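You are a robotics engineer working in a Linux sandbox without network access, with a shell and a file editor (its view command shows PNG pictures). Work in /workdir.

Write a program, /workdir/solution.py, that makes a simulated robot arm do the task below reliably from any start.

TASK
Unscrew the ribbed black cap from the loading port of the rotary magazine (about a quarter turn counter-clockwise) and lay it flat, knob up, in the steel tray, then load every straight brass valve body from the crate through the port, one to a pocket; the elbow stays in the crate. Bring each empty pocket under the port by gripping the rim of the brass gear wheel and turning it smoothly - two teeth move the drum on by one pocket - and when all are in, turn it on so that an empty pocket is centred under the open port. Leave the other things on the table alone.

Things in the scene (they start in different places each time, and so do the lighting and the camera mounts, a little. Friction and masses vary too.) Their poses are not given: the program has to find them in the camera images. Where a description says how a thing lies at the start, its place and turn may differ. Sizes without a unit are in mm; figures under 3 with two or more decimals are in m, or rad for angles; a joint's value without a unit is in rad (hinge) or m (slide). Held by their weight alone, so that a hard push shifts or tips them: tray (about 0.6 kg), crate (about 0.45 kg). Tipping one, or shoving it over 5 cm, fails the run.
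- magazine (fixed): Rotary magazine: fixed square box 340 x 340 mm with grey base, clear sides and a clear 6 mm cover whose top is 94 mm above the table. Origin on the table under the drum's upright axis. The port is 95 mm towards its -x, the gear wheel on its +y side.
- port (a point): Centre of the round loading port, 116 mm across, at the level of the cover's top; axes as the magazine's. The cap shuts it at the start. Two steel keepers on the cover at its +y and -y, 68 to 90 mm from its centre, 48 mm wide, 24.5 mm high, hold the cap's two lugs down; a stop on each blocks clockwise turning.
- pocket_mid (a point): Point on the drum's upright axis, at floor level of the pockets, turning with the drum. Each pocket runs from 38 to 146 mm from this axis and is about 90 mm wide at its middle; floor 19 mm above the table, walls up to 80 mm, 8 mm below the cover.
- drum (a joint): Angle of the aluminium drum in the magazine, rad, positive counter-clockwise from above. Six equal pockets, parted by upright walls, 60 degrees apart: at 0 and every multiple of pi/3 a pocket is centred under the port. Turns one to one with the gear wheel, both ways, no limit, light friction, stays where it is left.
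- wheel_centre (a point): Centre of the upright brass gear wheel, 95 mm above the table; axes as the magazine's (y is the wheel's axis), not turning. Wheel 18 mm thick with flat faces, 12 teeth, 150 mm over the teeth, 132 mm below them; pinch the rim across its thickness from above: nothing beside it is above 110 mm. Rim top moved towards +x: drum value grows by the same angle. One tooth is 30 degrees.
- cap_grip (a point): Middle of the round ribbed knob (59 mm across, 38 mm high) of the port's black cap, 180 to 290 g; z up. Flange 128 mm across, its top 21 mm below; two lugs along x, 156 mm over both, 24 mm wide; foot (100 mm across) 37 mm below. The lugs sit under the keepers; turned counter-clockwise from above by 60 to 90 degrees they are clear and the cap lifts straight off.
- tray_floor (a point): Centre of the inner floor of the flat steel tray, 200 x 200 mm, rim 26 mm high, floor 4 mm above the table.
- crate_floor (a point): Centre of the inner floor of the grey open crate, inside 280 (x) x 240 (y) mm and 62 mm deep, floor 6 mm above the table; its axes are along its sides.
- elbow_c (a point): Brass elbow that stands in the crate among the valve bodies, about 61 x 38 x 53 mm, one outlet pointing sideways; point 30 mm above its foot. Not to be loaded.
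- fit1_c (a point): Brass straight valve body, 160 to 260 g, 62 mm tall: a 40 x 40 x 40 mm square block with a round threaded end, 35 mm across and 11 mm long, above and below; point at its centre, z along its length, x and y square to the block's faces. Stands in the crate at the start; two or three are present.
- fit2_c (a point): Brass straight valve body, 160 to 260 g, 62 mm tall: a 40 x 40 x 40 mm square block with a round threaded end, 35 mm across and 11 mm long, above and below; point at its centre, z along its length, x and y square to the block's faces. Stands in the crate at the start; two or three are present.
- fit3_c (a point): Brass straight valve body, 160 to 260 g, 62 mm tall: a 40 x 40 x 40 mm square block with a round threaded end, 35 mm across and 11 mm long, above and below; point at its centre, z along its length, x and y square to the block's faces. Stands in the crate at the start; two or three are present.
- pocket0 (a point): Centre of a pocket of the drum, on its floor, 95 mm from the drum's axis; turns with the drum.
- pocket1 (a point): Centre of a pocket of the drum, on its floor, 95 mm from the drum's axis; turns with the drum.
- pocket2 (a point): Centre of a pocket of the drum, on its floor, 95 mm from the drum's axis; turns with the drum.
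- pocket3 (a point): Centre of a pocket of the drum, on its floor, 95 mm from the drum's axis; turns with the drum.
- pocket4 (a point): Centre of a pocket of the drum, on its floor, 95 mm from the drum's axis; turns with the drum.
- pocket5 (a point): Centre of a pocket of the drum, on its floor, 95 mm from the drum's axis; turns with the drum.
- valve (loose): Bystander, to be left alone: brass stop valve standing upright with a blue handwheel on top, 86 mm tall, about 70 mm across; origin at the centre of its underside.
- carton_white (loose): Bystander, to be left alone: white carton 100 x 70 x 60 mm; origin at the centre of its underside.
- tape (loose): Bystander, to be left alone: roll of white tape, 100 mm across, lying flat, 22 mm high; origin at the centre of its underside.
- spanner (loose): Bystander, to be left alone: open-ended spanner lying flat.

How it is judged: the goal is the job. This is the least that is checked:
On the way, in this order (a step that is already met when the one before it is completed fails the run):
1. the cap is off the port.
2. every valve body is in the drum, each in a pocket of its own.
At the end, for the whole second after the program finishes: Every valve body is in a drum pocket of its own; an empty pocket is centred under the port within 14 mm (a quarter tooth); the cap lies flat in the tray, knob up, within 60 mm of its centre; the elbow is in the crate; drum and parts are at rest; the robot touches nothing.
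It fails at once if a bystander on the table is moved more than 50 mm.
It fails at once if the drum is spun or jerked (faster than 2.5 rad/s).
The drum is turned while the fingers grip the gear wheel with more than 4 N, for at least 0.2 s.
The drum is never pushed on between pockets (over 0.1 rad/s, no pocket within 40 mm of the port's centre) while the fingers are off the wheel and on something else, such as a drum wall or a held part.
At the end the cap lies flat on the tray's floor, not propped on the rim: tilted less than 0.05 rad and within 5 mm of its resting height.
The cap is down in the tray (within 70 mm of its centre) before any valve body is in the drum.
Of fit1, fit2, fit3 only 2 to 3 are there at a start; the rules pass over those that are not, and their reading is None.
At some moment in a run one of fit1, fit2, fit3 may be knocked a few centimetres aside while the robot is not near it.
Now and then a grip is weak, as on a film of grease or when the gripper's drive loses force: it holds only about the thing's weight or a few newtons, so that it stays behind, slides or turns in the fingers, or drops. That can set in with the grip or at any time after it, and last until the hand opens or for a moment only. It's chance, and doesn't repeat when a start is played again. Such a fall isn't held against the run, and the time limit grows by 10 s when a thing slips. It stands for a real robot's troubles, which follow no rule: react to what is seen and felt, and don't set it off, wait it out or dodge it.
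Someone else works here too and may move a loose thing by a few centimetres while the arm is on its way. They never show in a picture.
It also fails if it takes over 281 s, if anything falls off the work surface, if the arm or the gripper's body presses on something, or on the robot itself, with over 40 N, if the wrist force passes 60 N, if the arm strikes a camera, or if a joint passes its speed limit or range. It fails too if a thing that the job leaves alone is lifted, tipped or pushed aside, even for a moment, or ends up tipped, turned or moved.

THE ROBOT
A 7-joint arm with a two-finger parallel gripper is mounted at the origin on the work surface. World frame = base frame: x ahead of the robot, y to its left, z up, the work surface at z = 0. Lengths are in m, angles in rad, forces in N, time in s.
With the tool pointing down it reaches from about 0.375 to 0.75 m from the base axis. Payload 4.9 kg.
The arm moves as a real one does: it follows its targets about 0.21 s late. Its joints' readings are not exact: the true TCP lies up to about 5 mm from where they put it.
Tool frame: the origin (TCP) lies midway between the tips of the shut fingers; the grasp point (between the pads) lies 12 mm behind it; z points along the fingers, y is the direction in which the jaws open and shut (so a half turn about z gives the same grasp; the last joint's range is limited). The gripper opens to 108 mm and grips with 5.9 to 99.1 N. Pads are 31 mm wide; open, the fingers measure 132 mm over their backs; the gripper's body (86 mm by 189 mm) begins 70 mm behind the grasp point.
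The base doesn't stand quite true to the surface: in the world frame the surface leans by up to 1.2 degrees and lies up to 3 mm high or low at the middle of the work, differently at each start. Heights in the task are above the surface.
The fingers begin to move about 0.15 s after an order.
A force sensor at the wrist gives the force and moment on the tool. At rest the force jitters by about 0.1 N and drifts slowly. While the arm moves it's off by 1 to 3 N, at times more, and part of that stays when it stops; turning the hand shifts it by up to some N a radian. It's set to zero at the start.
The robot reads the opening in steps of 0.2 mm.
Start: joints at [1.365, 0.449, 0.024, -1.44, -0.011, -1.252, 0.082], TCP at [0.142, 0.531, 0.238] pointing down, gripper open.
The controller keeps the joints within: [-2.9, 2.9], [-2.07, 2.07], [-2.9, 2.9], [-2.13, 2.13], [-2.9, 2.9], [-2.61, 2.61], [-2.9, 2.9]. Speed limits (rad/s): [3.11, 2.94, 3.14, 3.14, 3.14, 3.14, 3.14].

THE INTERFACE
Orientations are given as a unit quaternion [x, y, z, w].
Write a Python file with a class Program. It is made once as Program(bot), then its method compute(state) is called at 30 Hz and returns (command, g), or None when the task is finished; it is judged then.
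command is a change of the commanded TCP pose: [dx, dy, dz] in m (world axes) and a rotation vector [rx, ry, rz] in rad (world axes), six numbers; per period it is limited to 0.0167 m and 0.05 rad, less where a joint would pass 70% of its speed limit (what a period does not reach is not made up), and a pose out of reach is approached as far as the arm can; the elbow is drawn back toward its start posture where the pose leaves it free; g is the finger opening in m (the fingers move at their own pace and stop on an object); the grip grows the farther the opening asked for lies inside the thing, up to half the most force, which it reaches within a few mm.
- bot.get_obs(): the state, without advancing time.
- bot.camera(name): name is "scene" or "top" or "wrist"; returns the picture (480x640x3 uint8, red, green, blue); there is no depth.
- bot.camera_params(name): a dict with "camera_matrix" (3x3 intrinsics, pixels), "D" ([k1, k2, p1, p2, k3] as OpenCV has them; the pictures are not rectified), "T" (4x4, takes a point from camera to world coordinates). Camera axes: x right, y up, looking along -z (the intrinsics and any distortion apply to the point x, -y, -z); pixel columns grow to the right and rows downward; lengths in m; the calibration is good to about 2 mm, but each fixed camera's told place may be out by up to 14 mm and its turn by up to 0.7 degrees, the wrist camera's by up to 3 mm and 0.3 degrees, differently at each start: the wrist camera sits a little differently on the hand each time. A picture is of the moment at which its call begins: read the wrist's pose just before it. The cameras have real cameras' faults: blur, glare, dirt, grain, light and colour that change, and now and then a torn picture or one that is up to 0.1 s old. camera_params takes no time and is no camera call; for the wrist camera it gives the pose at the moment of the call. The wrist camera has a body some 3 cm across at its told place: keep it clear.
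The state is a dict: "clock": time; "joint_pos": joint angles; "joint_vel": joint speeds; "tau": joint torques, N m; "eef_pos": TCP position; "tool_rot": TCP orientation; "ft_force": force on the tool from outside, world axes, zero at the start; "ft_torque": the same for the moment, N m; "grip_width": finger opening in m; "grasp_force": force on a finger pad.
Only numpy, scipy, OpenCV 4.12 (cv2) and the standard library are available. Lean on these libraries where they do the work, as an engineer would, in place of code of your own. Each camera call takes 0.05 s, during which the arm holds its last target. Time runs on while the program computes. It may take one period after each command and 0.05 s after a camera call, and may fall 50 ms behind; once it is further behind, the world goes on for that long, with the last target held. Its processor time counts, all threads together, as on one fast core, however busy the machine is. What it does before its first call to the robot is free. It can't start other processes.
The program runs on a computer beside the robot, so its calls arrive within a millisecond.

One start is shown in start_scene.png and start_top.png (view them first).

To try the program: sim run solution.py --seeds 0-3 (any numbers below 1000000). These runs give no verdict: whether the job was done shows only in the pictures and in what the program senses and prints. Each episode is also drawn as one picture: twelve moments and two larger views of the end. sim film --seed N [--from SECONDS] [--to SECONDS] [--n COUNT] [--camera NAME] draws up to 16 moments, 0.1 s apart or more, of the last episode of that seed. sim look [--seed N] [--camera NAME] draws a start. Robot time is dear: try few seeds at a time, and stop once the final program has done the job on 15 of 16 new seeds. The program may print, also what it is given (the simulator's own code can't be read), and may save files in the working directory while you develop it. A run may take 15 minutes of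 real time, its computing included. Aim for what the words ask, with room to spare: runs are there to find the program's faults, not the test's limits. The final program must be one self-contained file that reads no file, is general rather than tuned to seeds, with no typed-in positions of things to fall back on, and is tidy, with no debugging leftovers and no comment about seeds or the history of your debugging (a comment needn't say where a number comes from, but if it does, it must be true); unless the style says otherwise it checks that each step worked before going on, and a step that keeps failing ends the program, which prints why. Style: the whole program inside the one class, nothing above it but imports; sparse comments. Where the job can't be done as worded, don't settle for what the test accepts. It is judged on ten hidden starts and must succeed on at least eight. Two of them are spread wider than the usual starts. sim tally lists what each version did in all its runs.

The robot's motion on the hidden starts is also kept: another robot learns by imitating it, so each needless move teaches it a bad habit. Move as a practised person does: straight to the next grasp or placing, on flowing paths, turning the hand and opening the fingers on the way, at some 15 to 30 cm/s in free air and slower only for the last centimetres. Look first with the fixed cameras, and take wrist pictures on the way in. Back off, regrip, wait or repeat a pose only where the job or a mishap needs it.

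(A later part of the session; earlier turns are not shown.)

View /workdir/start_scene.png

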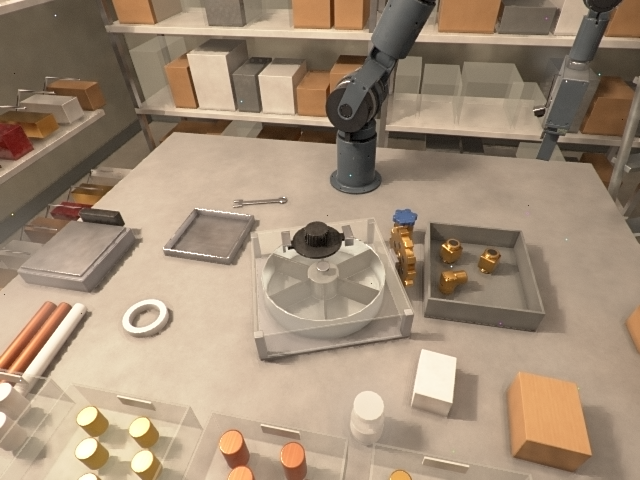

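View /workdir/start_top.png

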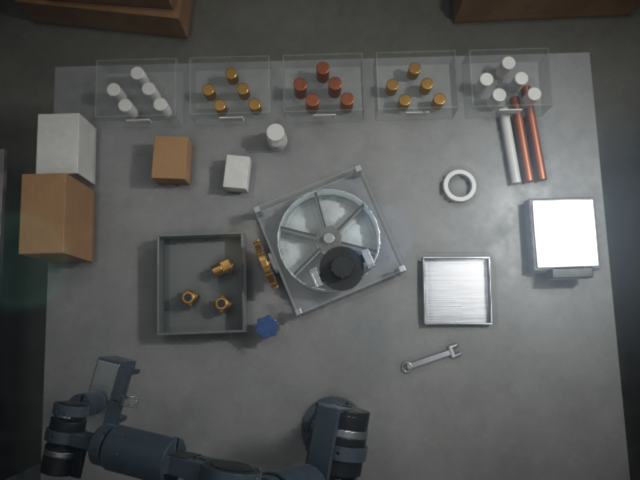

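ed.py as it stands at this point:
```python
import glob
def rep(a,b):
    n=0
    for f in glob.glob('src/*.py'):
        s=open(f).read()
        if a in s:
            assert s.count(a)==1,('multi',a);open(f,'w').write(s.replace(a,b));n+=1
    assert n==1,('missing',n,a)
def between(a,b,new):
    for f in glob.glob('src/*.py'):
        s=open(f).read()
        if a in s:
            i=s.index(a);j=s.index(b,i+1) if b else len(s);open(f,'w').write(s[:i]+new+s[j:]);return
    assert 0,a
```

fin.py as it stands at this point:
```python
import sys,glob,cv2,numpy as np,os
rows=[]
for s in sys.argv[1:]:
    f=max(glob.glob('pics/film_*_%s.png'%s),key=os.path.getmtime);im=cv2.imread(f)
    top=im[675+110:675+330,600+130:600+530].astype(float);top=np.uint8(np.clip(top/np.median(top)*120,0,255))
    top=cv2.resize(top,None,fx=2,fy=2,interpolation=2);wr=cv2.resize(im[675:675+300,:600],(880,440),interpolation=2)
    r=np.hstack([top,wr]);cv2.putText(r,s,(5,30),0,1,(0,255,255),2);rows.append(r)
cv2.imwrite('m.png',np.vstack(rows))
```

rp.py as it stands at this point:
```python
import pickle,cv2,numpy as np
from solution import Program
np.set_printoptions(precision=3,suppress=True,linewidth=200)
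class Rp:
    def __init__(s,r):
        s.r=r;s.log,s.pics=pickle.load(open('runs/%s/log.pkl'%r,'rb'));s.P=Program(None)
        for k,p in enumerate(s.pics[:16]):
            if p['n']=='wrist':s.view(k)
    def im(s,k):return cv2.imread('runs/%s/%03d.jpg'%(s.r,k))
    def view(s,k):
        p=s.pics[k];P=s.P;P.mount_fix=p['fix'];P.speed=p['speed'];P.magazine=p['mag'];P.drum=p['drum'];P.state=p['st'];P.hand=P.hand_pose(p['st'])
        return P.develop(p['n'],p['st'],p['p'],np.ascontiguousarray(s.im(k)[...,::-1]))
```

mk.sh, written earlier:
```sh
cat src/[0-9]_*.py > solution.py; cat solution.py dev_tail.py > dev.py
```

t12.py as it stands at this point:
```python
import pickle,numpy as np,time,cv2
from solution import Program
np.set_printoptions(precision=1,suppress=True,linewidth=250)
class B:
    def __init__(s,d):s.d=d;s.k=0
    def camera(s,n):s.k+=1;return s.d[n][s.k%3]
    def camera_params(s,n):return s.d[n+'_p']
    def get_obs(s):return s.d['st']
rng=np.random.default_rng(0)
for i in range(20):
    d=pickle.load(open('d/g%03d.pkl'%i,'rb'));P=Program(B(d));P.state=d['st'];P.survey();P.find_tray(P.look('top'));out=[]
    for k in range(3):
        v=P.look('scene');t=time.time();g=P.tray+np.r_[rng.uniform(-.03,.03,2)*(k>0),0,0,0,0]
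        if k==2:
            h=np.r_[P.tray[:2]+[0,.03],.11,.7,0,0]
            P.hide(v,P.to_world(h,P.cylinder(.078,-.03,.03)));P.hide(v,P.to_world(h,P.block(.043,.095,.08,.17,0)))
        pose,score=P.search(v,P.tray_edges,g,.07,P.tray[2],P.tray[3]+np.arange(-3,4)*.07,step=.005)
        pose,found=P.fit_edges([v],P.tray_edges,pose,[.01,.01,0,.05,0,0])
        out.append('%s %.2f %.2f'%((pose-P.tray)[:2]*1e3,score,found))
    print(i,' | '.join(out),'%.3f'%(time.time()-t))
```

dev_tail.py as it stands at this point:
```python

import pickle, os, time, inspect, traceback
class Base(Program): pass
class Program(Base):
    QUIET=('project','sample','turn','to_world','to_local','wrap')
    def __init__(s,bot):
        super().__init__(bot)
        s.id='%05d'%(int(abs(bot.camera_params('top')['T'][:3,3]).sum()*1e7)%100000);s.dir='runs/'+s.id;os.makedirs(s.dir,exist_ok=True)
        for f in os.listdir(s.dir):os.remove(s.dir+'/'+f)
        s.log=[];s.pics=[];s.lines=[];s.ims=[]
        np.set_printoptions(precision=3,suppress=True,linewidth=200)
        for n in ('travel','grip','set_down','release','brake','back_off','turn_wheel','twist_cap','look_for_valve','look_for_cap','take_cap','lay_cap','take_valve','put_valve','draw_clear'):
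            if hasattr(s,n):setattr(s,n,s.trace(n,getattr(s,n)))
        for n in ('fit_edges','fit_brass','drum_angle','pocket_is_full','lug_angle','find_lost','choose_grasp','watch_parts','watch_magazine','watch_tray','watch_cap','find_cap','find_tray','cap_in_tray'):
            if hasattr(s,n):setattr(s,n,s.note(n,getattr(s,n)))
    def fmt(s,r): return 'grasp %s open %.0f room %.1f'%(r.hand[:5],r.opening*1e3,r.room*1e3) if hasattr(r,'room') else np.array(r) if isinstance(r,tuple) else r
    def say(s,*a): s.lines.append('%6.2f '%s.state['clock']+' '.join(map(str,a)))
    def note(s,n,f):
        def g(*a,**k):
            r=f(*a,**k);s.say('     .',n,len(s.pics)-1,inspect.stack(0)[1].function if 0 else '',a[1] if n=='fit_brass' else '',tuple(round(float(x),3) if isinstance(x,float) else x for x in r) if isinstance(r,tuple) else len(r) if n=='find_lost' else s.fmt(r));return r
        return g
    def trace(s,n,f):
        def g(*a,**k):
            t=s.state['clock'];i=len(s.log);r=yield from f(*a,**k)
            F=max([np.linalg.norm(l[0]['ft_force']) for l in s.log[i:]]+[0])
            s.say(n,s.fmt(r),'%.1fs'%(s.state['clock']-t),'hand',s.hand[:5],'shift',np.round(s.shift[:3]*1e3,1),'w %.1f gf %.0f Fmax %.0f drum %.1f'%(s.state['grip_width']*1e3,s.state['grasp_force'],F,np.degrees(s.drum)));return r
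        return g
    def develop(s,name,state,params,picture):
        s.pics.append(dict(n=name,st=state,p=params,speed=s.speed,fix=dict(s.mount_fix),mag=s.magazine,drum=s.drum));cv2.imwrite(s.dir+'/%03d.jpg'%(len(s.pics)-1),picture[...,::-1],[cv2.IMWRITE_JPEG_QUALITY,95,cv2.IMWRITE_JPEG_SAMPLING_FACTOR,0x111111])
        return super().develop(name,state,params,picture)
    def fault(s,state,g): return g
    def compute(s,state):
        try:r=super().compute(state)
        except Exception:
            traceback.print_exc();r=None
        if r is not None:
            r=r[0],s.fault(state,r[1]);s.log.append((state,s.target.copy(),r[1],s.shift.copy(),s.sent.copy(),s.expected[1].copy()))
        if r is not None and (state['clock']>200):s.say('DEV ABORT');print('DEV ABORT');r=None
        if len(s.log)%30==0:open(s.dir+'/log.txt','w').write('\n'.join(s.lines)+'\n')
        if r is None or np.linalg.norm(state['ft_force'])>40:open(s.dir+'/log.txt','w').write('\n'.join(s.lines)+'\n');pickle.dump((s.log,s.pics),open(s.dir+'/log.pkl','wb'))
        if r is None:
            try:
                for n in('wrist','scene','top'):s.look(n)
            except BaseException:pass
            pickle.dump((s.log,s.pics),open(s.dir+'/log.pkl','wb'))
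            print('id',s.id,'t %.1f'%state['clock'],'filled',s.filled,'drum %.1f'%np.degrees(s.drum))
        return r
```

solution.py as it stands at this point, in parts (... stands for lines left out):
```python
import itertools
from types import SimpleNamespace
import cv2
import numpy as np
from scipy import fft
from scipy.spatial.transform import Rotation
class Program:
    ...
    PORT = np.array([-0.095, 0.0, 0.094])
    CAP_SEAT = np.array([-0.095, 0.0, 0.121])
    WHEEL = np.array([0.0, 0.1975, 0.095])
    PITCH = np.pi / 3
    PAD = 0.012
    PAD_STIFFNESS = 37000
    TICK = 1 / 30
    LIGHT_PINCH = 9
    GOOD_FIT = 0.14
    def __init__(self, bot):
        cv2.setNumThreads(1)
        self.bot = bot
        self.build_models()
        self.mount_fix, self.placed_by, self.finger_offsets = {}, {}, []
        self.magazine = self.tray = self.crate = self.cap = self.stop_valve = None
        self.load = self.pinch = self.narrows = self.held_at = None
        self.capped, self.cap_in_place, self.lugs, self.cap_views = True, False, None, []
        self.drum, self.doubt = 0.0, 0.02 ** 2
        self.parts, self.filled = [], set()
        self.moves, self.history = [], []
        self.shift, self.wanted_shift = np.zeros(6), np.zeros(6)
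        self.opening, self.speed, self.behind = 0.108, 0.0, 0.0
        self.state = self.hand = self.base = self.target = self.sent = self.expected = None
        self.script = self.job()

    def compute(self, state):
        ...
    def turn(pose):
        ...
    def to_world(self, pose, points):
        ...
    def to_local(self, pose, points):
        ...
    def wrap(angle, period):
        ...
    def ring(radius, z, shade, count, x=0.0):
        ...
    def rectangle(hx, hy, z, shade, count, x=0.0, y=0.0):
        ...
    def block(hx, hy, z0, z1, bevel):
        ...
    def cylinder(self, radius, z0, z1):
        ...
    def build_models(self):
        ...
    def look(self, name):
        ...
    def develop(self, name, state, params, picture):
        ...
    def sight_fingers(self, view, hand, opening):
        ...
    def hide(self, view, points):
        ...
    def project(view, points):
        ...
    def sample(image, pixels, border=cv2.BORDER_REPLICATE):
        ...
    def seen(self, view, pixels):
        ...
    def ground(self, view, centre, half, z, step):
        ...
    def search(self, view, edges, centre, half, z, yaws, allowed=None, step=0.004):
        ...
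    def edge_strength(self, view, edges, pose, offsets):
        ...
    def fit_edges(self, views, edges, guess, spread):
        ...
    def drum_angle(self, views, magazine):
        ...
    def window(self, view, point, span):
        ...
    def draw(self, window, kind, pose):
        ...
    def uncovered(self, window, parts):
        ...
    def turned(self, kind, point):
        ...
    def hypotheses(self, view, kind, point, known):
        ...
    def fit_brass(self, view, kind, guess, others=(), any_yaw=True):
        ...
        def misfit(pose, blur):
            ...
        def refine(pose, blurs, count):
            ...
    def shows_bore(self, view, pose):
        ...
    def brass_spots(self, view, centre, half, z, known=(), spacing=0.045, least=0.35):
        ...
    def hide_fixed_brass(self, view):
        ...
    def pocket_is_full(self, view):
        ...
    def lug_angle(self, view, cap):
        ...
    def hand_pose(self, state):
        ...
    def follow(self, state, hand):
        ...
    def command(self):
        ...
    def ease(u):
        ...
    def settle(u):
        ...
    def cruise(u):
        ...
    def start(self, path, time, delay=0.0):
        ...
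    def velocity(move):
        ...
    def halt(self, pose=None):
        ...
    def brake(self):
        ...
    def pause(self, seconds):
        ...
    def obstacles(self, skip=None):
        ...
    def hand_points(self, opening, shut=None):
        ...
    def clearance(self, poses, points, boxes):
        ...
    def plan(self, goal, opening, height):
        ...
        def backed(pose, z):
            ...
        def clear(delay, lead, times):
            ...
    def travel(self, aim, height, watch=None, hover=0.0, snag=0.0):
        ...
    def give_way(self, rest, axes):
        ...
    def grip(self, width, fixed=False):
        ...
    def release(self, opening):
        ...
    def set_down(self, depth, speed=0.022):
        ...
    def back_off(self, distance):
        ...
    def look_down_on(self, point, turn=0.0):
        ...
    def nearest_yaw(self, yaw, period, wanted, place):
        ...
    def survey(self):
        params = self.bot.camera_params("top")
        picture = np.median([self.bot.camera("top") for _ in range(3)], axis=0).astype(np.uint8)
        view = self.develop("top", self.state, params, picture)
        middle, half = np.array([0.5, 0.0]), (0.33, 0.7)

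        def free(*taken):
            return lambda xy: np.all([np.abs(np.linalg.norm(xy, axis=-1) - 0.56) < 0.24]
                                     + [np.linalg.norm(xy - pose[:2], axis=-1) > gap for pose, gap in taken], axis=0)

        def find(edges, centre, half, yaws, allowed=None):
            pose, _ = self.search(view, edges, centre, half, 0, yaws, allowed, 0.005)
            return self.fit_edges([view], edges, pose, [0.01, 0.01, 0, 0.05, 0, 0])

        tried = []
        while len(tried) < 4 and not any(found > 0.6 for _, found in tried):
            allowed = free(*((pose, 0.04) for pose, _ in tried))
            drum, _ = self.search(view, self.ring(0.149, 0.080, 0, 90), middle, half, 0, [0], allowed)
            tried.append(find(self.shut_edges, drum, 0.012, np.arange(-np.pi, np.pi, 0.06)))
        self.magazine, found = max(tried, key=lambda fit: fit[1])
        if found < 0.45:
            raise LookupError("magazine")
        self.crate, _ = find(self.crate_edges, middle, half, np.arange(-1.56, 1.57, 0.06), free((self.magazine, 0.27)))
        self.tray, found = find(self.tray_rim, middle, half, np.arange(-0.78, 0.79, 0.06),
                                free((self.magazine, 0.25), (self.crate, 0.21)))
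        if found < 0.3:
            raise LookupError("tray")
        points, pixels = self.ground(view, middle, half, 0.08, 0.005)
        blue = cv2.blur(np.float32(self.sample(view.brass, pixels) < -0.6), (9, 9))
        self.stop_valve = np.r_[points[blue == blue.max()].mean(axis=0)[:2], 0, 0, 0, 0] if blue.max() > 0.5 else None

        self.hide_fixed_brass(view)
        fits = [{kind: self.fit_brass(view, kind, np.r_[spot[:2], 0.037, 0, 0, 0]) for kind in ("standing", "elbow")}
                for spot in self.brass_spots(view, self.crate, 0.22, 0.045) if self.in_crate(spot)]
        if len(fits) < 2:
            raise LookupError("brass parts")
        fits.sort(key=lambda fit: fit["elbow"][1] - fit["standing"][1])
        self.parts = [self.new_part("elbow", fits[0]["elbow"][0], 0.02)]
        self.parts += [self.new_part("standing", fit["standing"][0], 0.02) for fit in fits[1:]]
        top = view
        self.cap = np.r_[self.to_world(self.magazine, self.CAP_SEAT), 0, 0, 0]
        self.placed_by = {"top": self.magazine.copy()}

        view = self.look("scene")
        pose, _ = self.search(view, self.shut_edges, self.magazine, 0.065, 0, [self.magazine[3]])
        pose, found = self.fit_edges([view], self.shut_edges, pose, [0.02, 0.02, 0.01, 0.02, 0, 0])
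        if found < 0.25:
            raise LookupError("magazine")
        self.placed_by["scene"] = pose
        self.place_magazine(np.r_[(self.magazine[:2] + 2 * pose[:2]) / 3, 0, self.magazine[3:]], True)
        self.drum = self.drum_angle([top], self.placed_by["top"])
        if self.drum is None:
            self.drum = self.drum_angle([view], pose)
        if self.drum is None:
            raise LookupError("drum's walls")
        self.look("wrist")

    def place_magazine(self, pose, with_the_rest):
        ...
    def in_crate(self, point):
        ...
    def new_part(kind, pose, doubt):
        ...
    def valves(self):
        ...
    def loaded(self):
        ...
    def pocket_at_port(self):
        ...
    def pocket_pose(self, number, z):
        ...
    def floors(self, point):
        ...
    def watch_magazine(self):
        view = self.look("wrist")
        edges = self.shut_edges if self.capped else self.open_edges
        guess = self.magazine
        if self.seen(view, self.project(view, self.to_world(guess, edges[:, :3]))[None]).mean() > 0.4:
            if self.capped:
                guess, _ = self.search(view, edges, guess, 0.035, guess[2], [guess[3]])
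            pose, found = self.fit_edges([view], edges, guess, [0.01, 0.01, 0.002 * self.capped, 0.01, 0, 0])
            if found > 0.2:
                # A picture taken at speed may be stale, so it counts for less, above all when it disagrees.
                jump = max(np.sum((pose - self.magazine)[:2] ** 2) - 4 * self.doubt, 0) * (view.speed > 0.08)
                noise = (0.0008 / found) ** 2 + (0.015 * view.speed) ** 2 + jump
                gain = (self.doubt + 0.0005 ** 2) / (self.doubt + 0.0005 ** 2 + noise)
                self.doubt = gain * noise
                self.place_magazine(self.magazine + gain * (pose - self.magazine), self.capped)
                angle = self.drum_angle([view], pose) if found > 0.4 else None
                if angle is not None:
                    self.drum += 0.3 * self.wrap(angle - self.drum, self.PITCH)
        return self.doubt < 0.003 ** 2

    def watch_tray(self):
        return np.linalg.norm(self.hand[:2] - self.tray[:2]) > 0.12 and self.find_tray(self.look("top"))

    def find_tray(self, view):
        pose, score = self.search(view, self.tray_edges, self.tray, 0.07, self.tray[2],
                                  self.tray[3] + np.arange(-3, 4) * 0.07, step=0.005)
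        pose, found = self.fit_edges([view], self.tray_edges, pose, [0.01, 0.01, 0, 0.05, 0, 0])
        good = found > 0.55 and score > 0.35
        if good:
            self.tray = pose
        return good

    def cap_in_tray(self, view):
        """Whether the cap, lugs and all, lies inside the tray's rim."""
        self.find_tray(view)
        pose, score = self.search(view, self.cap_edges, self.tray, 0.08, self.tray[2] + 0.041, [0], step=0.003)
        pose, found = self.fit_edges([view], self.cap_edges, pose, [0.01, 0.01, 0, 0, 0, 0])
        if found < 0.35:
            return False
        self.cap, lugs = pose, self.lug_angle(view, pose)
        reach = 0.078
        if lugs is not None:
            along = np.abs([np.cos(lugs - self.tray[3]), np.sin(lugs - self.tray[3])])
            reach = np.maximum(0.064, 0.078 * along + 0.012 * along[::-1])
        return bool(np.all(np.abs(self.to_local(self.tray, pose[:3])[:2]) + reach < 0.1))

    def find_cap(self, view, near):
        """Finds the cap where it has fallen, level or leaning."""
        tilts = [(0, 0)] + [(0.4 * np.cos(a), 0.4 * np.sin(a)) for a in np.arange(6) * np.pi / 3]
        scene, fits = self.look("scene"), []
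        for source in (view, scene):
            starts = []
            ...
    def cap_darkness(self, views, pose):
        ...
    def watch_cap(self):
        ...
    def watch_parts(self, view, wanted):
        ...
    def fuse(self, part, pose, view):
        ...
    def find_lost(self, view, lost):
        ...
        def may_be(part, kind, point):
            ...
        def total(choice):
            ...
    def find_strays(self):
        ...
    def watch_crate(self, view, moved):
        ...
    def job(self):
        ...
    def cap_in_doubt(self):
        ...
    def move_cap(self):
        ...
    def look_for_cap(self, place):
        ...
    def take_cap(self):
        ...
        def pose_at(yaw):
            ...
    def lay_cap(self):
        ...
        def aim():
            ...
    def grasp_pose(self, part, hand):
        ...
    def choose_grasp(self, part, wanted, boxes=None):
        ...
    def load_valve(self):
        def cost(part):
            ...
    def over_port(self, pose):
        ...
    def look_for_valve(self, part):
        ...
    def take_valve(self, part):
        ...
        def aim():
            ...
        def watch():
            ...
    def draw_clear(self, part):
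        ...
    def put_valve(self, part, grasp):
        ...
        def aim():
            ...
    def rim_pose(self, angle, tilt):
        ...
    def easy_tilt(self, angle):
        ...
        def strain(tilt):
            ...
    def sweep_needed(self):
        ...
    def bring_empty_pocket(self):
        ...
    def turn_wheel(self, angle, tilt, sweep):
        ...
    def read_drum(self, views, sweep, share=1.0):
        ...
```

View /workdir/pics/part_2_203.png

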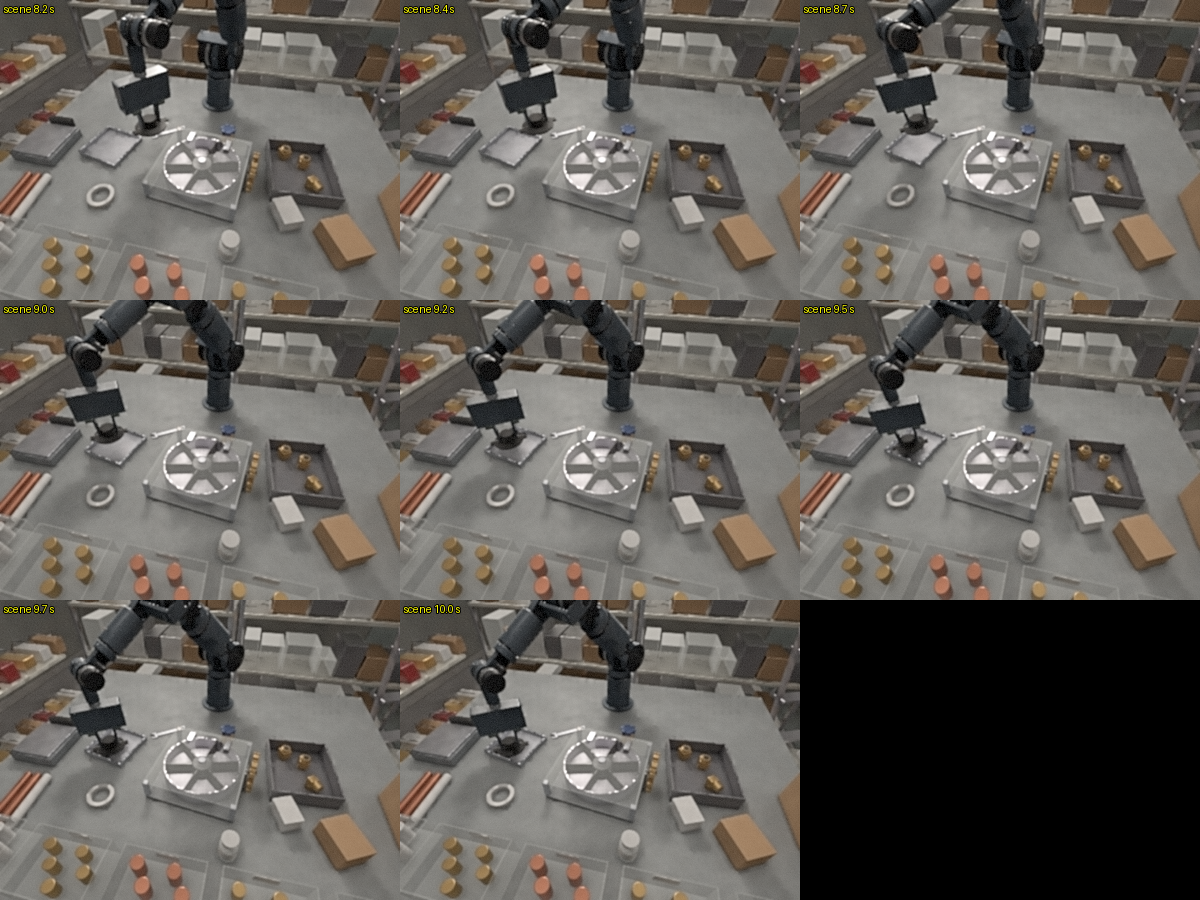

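```bash
cd /workdir && python3 - <<'E'
from ed import *
between('''    def watch_tray(self):''','''    def cap_in_tray(self, view):''','''    def watch_tray(self):
        """Follows the tray from above and, once the arm hides it there, from the side."""
        if np.linalg.norm(self.hand[:2] - self.tray[:2]) > 0.15 or self.tray_offset is None:
            return self.find_tray(self.look("top"))
        view = self.look("scene")
        for solid in (self.cylinder(0.078, -0.03, 0.03), self.block(0.043, 0.095, 0.082, 0.170, 0)):
            self.hide(view, self.to_world(self.hand, solid))
        pose, score, found = self.fit_tray(view)
        moved = found > 0.35 and score > 0.22 and np.linalg.norm((pose - self.tray_offset - self.tray)[:2]) > 0.012
        if moved:
            self.tray[:2] = (pose - self.tray_offset)[:2]
        return moved

    def fit_tray(self, view):
        pose, score = self.search(view, self.tray_edges, self.tray, 0.07, self.tray[2],
                                  self.tray[3] + np.arange(-3, 4) * 0.07, step=0.005)
        pose, found = self.fit_edges([view], self.tray_edges, pose, [0.01, 0.01, 0, 0.05, 0, 0])
        return pose, score, found

    def find_tray(self, view):
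        pose, score, found = self.fit_tray(view)
        good = found > 0.55 and score > 0.35
        if good:
            self.tray = pose
        return good

''')
rep('''        self.look("wrist")

    def place''','''        if self.find_tray(self.look("top")):
            pose, score, found = self.fit_tray(self.look("scene"))
            if found > 0.5 and score > 0.35:
                self.tray_offset = pose - self.tray
        self.look("wrist")

    def place''')
rep('''self.cap = self.stop_valve = None''','''self.cap = self.stop_valve = self.tray_offset = None''')
E
sh mk.sh; python3 -m pyflakes solution.py; awk 'length>120' solution.py; cat > t13.py <<'E'
exec(open('t12.py').read().split('rng=')[0])
for i in range(20):
    d=pickle.load(open('d/g%03d.pkl'%i,'rb'));P=Program(B(d));P.state=d['st'];P.survey();t=P.tray.copy();P.hand=np.r_[t[:2]+[0,.05],.15,.7,0,0];P.tray[:2]+=[.018,-.018]
    print(i,P.tray_offset is not None,P.watch_tray(),(P.tray-t)[:2]*1e3,end=' | ')
E
python3 t13.py; echo; sed -i "s/'find_tray','cap_in_tray'/'find_tray','cap_in_tray','fit_tray'/" dev_tail.py; sh mk.sh; sim run dev.py --seeds 203 | cut -c1-200; grep -E "tray|lay_cap" runs/*/log.txt | cut -c1-170; python3 fin.py 203
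```

View /workdir/m.png

```text
0 True False [ 18. -18.] | 1 True True [-3.1 -0.5] | 2 True True [-1.3 -0.9] | 3 True True [-2.5 -0.8] | 4 True True [-0.5 -1.1] | 5 True True [-0.5 -1.5] | 6 True True [-0.9 -0.5] | 7 True True [-1.1 -0.4] | 8 True True [-3.1 -0.8] | 9 True True [-1.3 -3.1] | 10 True False [ 18. -18.] | 11 True False [ 18. -18.] | 12 True True [-0.7 -2.6] | 13 True True [-1.5 -2.2] | 14 True True [-2.3 -0.4] | 15 True True [ 0.2 -2.3] | 16 True True [-2.  -2.9] | 17 True True [-4.3  0.2] | 18 True True [-2.6 -0.1] | 19 True True [-2.5 -1.4] | 
seed 203: ran (44.16 s, 0.17 s of it while the program computed)
  peaks (forces smoothed over 0.04 s; joint_speed as a share of its limit): {'wrist_N': 21.9, 'joint_speed': 0.63}; upsets: ['tray was moved 23 mm at 8.7 s', 'fit3 knocked at 14.7 s']
  printed:
    Done: 2 valve bodies loaded.
    id 38248 t 42.7 filled {0, 1} drum 117.0
seed 203 drawn, picture: /workdir/pics/film_54_203.png
1 run
  0.00      . fit_tray 2   (array([ 0.501, -0.413,  0.   , -0.218,  0.   ,  0.   ]), np.float32(0.61847097), 0.885)
  0.00      . find_tray 2   True
  0.00      . fit_tray 3   (array([ 0.488, -0.419,  0.   , -0.224,  0.   ,  0.   ]), np.float32(0.47659445), 0.525)
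  7.97      . fit_tray 10   (array([ 0.503, -0.42 ,  0.002, -0.22 ,  0.   ,  0.   ]), np.float32(0.60091215), 0.87)
  7.97      . find_tray 10   True
  7.97      . watch_tray 10   True
  8.26      . fit_tray 11   (array([ 0.504, -0.415,  0.002, -0.196,  0.   ,  0.   ]), np.float32(0.44876692), 0.813)
  8.26      . find_tray 11   True
  8.26      . watch_tray 11   True
  8.54      . fit_tray 12   (array([ 0.489, -0.423,  0.002, -0.23 ,  0.   ,  0.   ]), np.float32(0.36648375), 0.454)
  8.54      . watch_tray 12   False
  8.82      . fit_tray 13   (array([ 0.478, -0.404,  0.002, -0.209,  0.   ,  0.   ]), np.float32(0.29161724), 0.339)
  8.82      . watch_tray 13   False
  9.11      . fit_tray 14   (array([ 0.479, -0.405,  0.002, -0.207,  0.   ,  0.   ]), np.float32(0.2466402), 0.3)
  9.11      . watch_tray 14   False
 10.26 lay_cap True 3.7s hand [ 0.505 -0.415  0.036  0.579 -0.   ] shift [0. 0. 0.] w 61.7 gf 0 Fmax 12 drum 20.3
 16.54      . fit_tray 22   (array([ 0.49 , -0.399,  0.002, -0.21 ,  0.   ,  0.   ]), np.float32(0.56431204), 0.825)
 16.54      . find_tray 22   True
 16.54      . cap_in_tray 22   True
```

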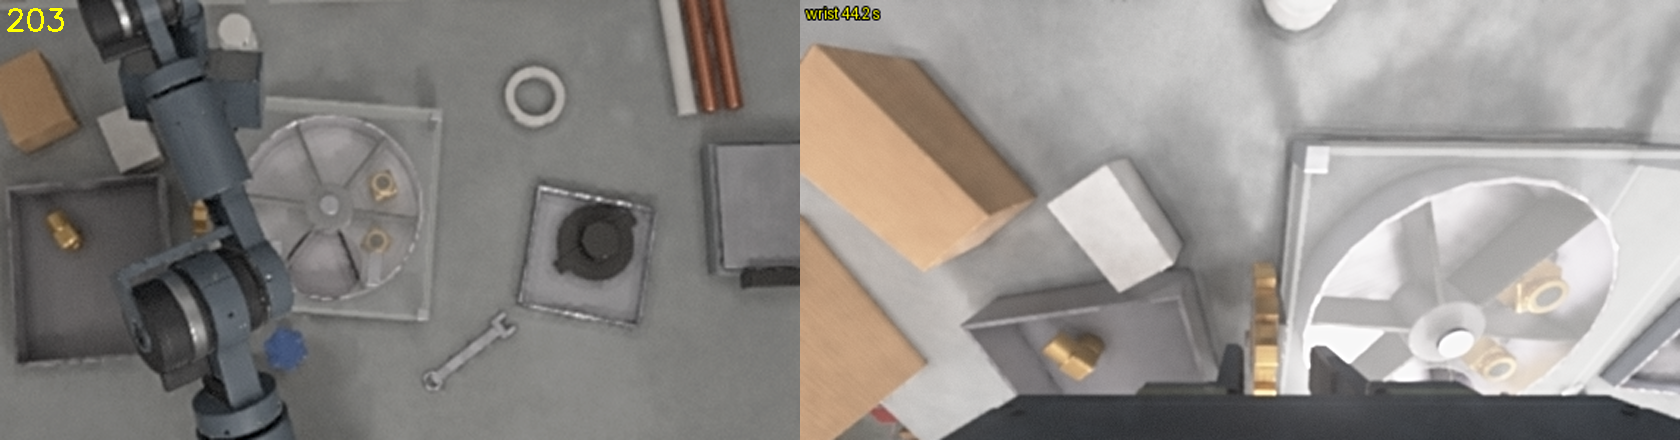

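```bash
cd /workdir && python3 - <<'E'
from ed import *
rep('''found > 0.35 and score > 0.22 and''','''found > 0.24 and score > 0.18 and''')
rep('''            if found > 0.5 and score > 0.35:''','''            if found > 0.4 and score > 0.35:''')
E
sh mk.sh; cat > t13.py <<'E'
exec(open('t12.py').read().split('rng=')[0])
rng=np.random.default_rng(1);E=[];miss=0
for i in range(20):
    d=pickle.load(open('d/g%03d.pkl'%i,'rb'));P=Program(B(d));P.state=d['st'];P.survey();t=P.tray.copy()
    for off,z in((.1,.17),(.05,.15),(.02,.12),(0,.1)):
        a=rng.uniform(0,7);P.tray=t.copy();P.tray[:2]+=.03*np.array([np.cos(a),np.sin(a)]);P.hand=np.r_[P.tray[:2]+[0,off],z,.7,0,0]
        if P.watch_tray():E.append(np.linalg.norm((P.tray-t)[:2])*1e3)
        else:miss+=1
print(miss,len(E),np.sort(E)[-10:],np.median(E))
from rp import *
R=Rp('38248');P=R.P
for k in(12,13,14):
    v=R.view(k);P.look=lambda n:v;P.tray=np.array([0.504, -0.415,  0.002, -0.196,0,0]);P.tray_offset=np.array([-.013,-.006,0,0,0,0]);print(k,P.watch_tray(),P.tray)
E
python3 t13.py
```

```text
1 79 [ 6.5  6.9  9.7 10.5 12.4 12.7 13.1 13.3 14.1 14.4] 2.7853115891673896
12 False [ 0.504 -0.415  0.002 -0.196  0.     0.   ]
13 True [ 0.491 -0.397  0.002 -0.196  0.     0.   ]
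14 True [ 0.492 -0.399  0.002 -0.196  0.     0.   ]
```

```bash
cd /workdir && md5sum solution.py; sim run solution.py --seeds 300-303 2>&1 | grep -v drawn | cut -c1-220 | tee final.txt; python3 fin.py 300 301 302 303
```

View /workdir/m.png

```text
97534eff6b544717568f20929c2fb33d  solution.py
seed 300: ran (59.01 s, 0.14 s of it while the program computed)
  peaks (forces smoothed over 0.04 s; joint_speed as a share of its limit): {'wrist_N': 25.26, 'joint_speed': 0.6}; upsets: ['tray was moved 15 mm at 8.9 s']
  printed:
    Done: 3 valve bodies loaded.
seed 301: ran (45.03 s, 0.15 s of it while the program computed)
  peaks (forces smoothed over 0.04 s; joint_speed as a share of its limit): {'wrist_N': 28.93, 'joint_speed': 0.55}
  printed:
    Done: 2 valve bodies loaded.
seed 302: ran (60.98 s, 0.17 s of it while the program computed)
  peaks (forces smoothed over 0.04 s; joint_speed as a share of its limit): {'wrist_N': 29.95, 'joint_speed': 0.61}
  printed:
    A valve body is not where it should be: looking for it.
    Done: 3 valve bodies loaded.
seed 303: ran (44.55 s, 0.15 s of it while the program computed)
  peaks (forces smoothed over 0.04 s; joint_speed as a share of its limit): {'wrist_N': 23.49, 'joint_speed': 0.61}
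  printed:
    Done: 2 valve bodies loaded.
4 run
```

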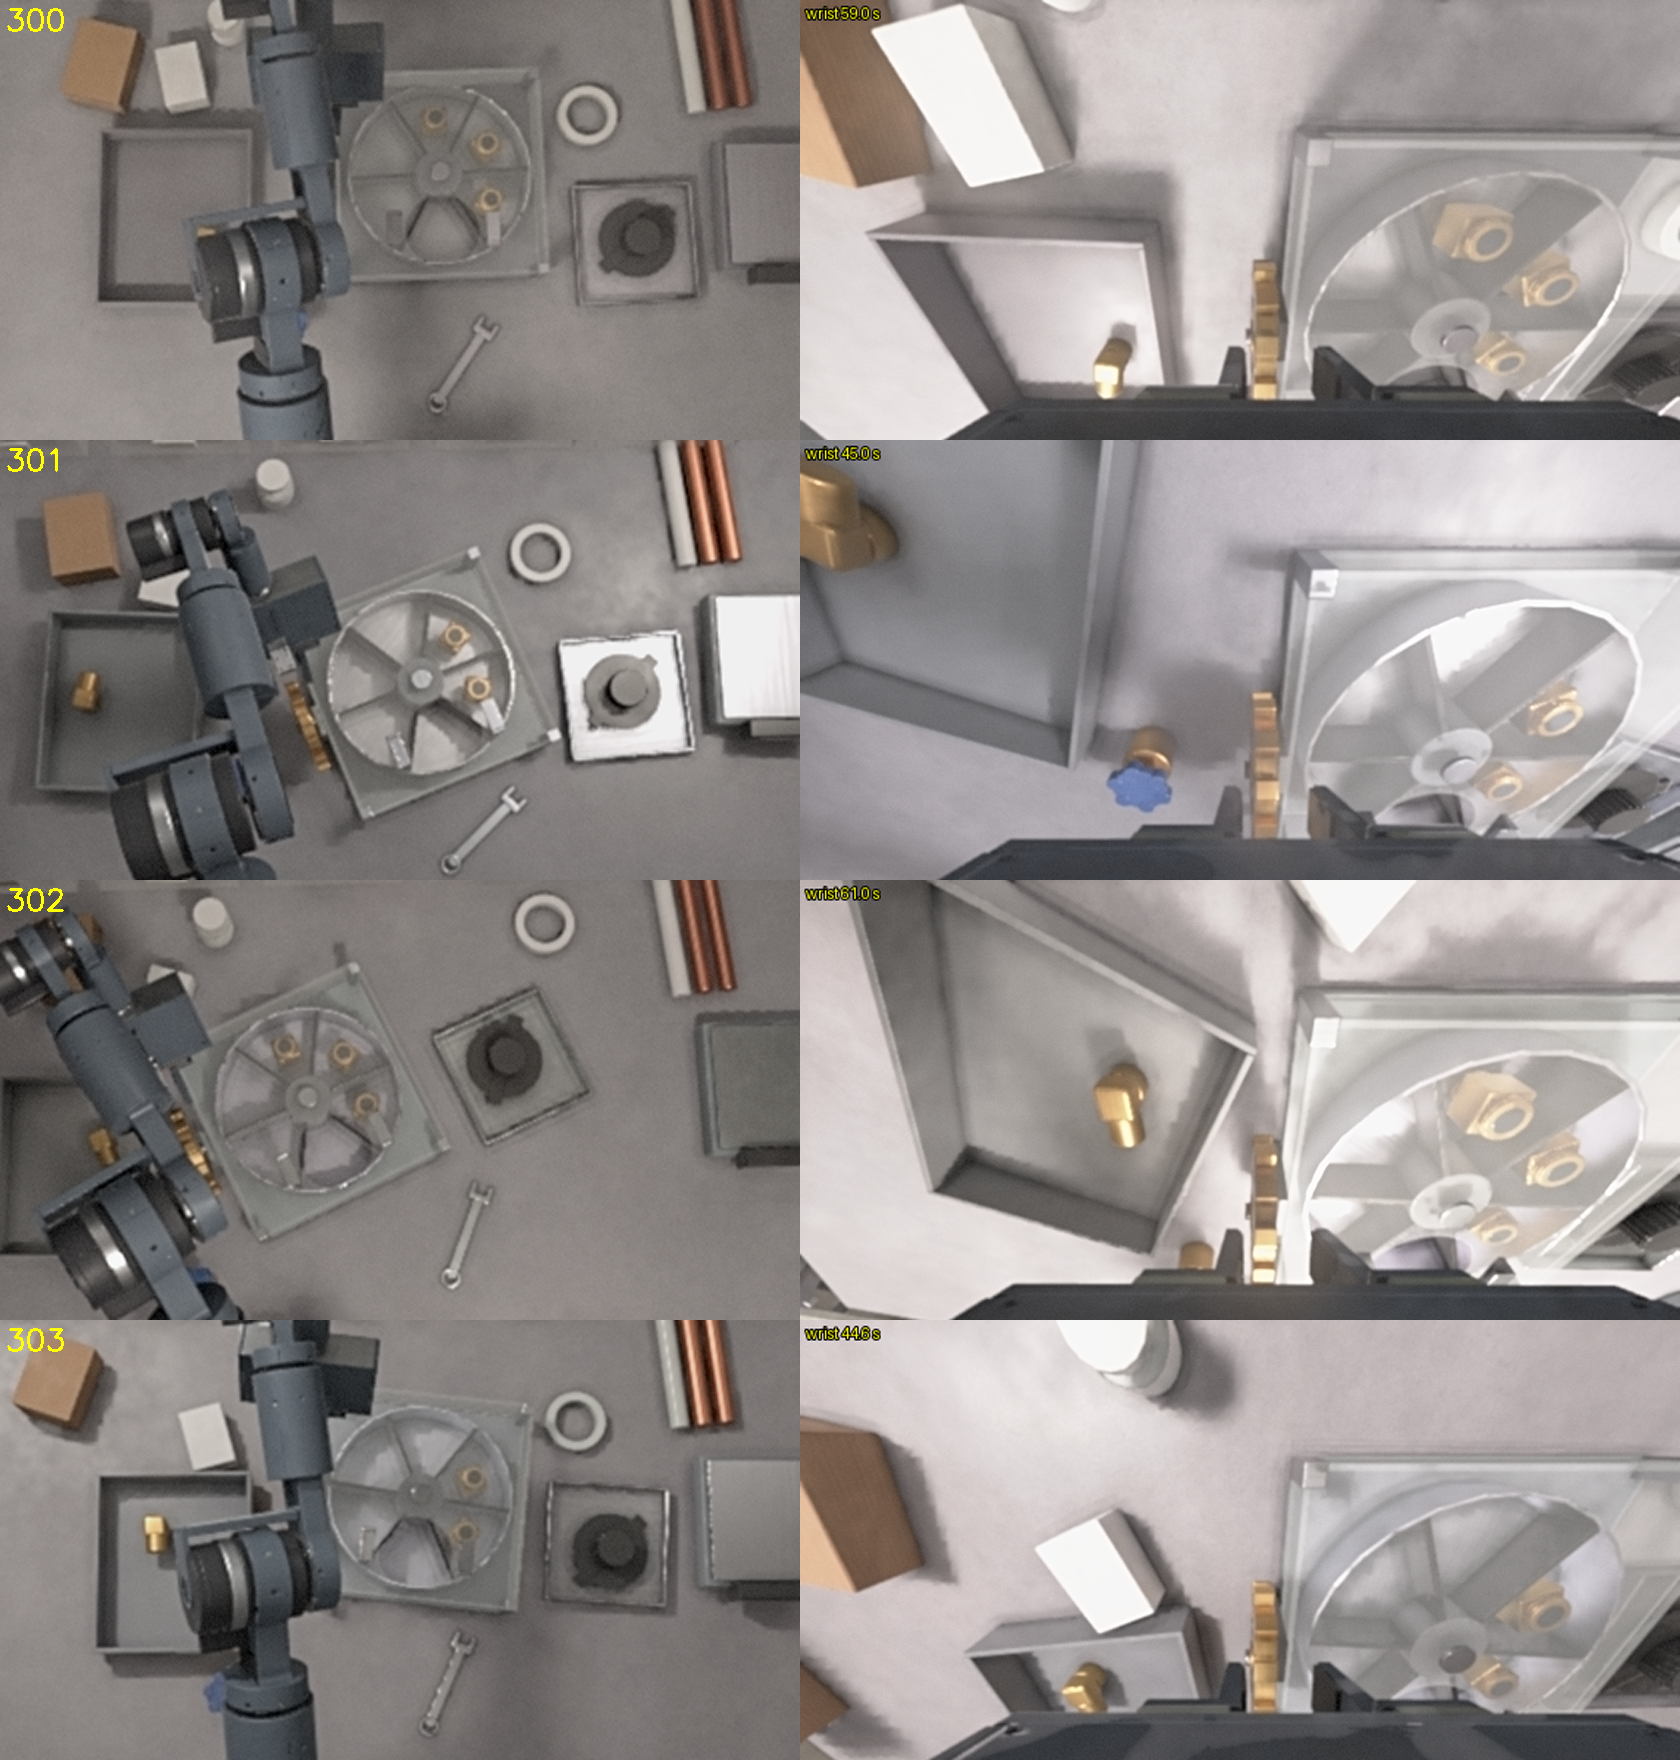

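```bash
cd /workdir && sim run solution.py --seeds 304-307 2>&1 | grep -v drawn | cut -c1-220 | tee -a final.txt; python3 fin.py 304 305 306 307; sim film --seed 302 --from 18 --to 51 --n 16 --camera wrist
```

View /workdir/m.png

```text
seed 304: ran (46.13 s, 0.16 s of it while the program computed)
  peaks (forces smoothed over 0.04 s; joint_speed as a share of its limit): {'wrist_N': 23.71, 'joint_speed': 0.62}
  printed:
    Done: 2 valve bodies loaded.
seed 305: ran (59.11 s, 0.19 s of it while the program computed)
  peaks (forces smoothed over 0.04 s; joint_speed as a share of its limit): {'wrist_N': 22.28, 'joint_speed': 0.54}; upsets: ['fit1 knocked at 18.1 s']
  printed:
    Done: 3 valve bodies loaded.
seed 306: ran (39.11 s, 0.17 s of it while the program computed)
  peaks (forces smoothed over 0.04 s; joint_speed as a share of its limit): {'wrist_N': 25.65, 'joint_speed': 0.59}; upsets: ['tray was moved 31 mm at 8.4 s']
  printed:
    A valve body is not where it should be: looking for it.
    Stopped: cannot find a valve body that was dropped or moved
seed 307: ran (59.92 s, 0.18 s of it while the program computed)
  peaks (forces smoothed over 0.04 s; joint_speed as a share of its limit): {'wrist_N': 24.22, 'joint_speed': 0.6}
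  printed:
    Done: 3 valve bodies loaded.
4 run
picture: /workdir/pics/part_3_302.png
```

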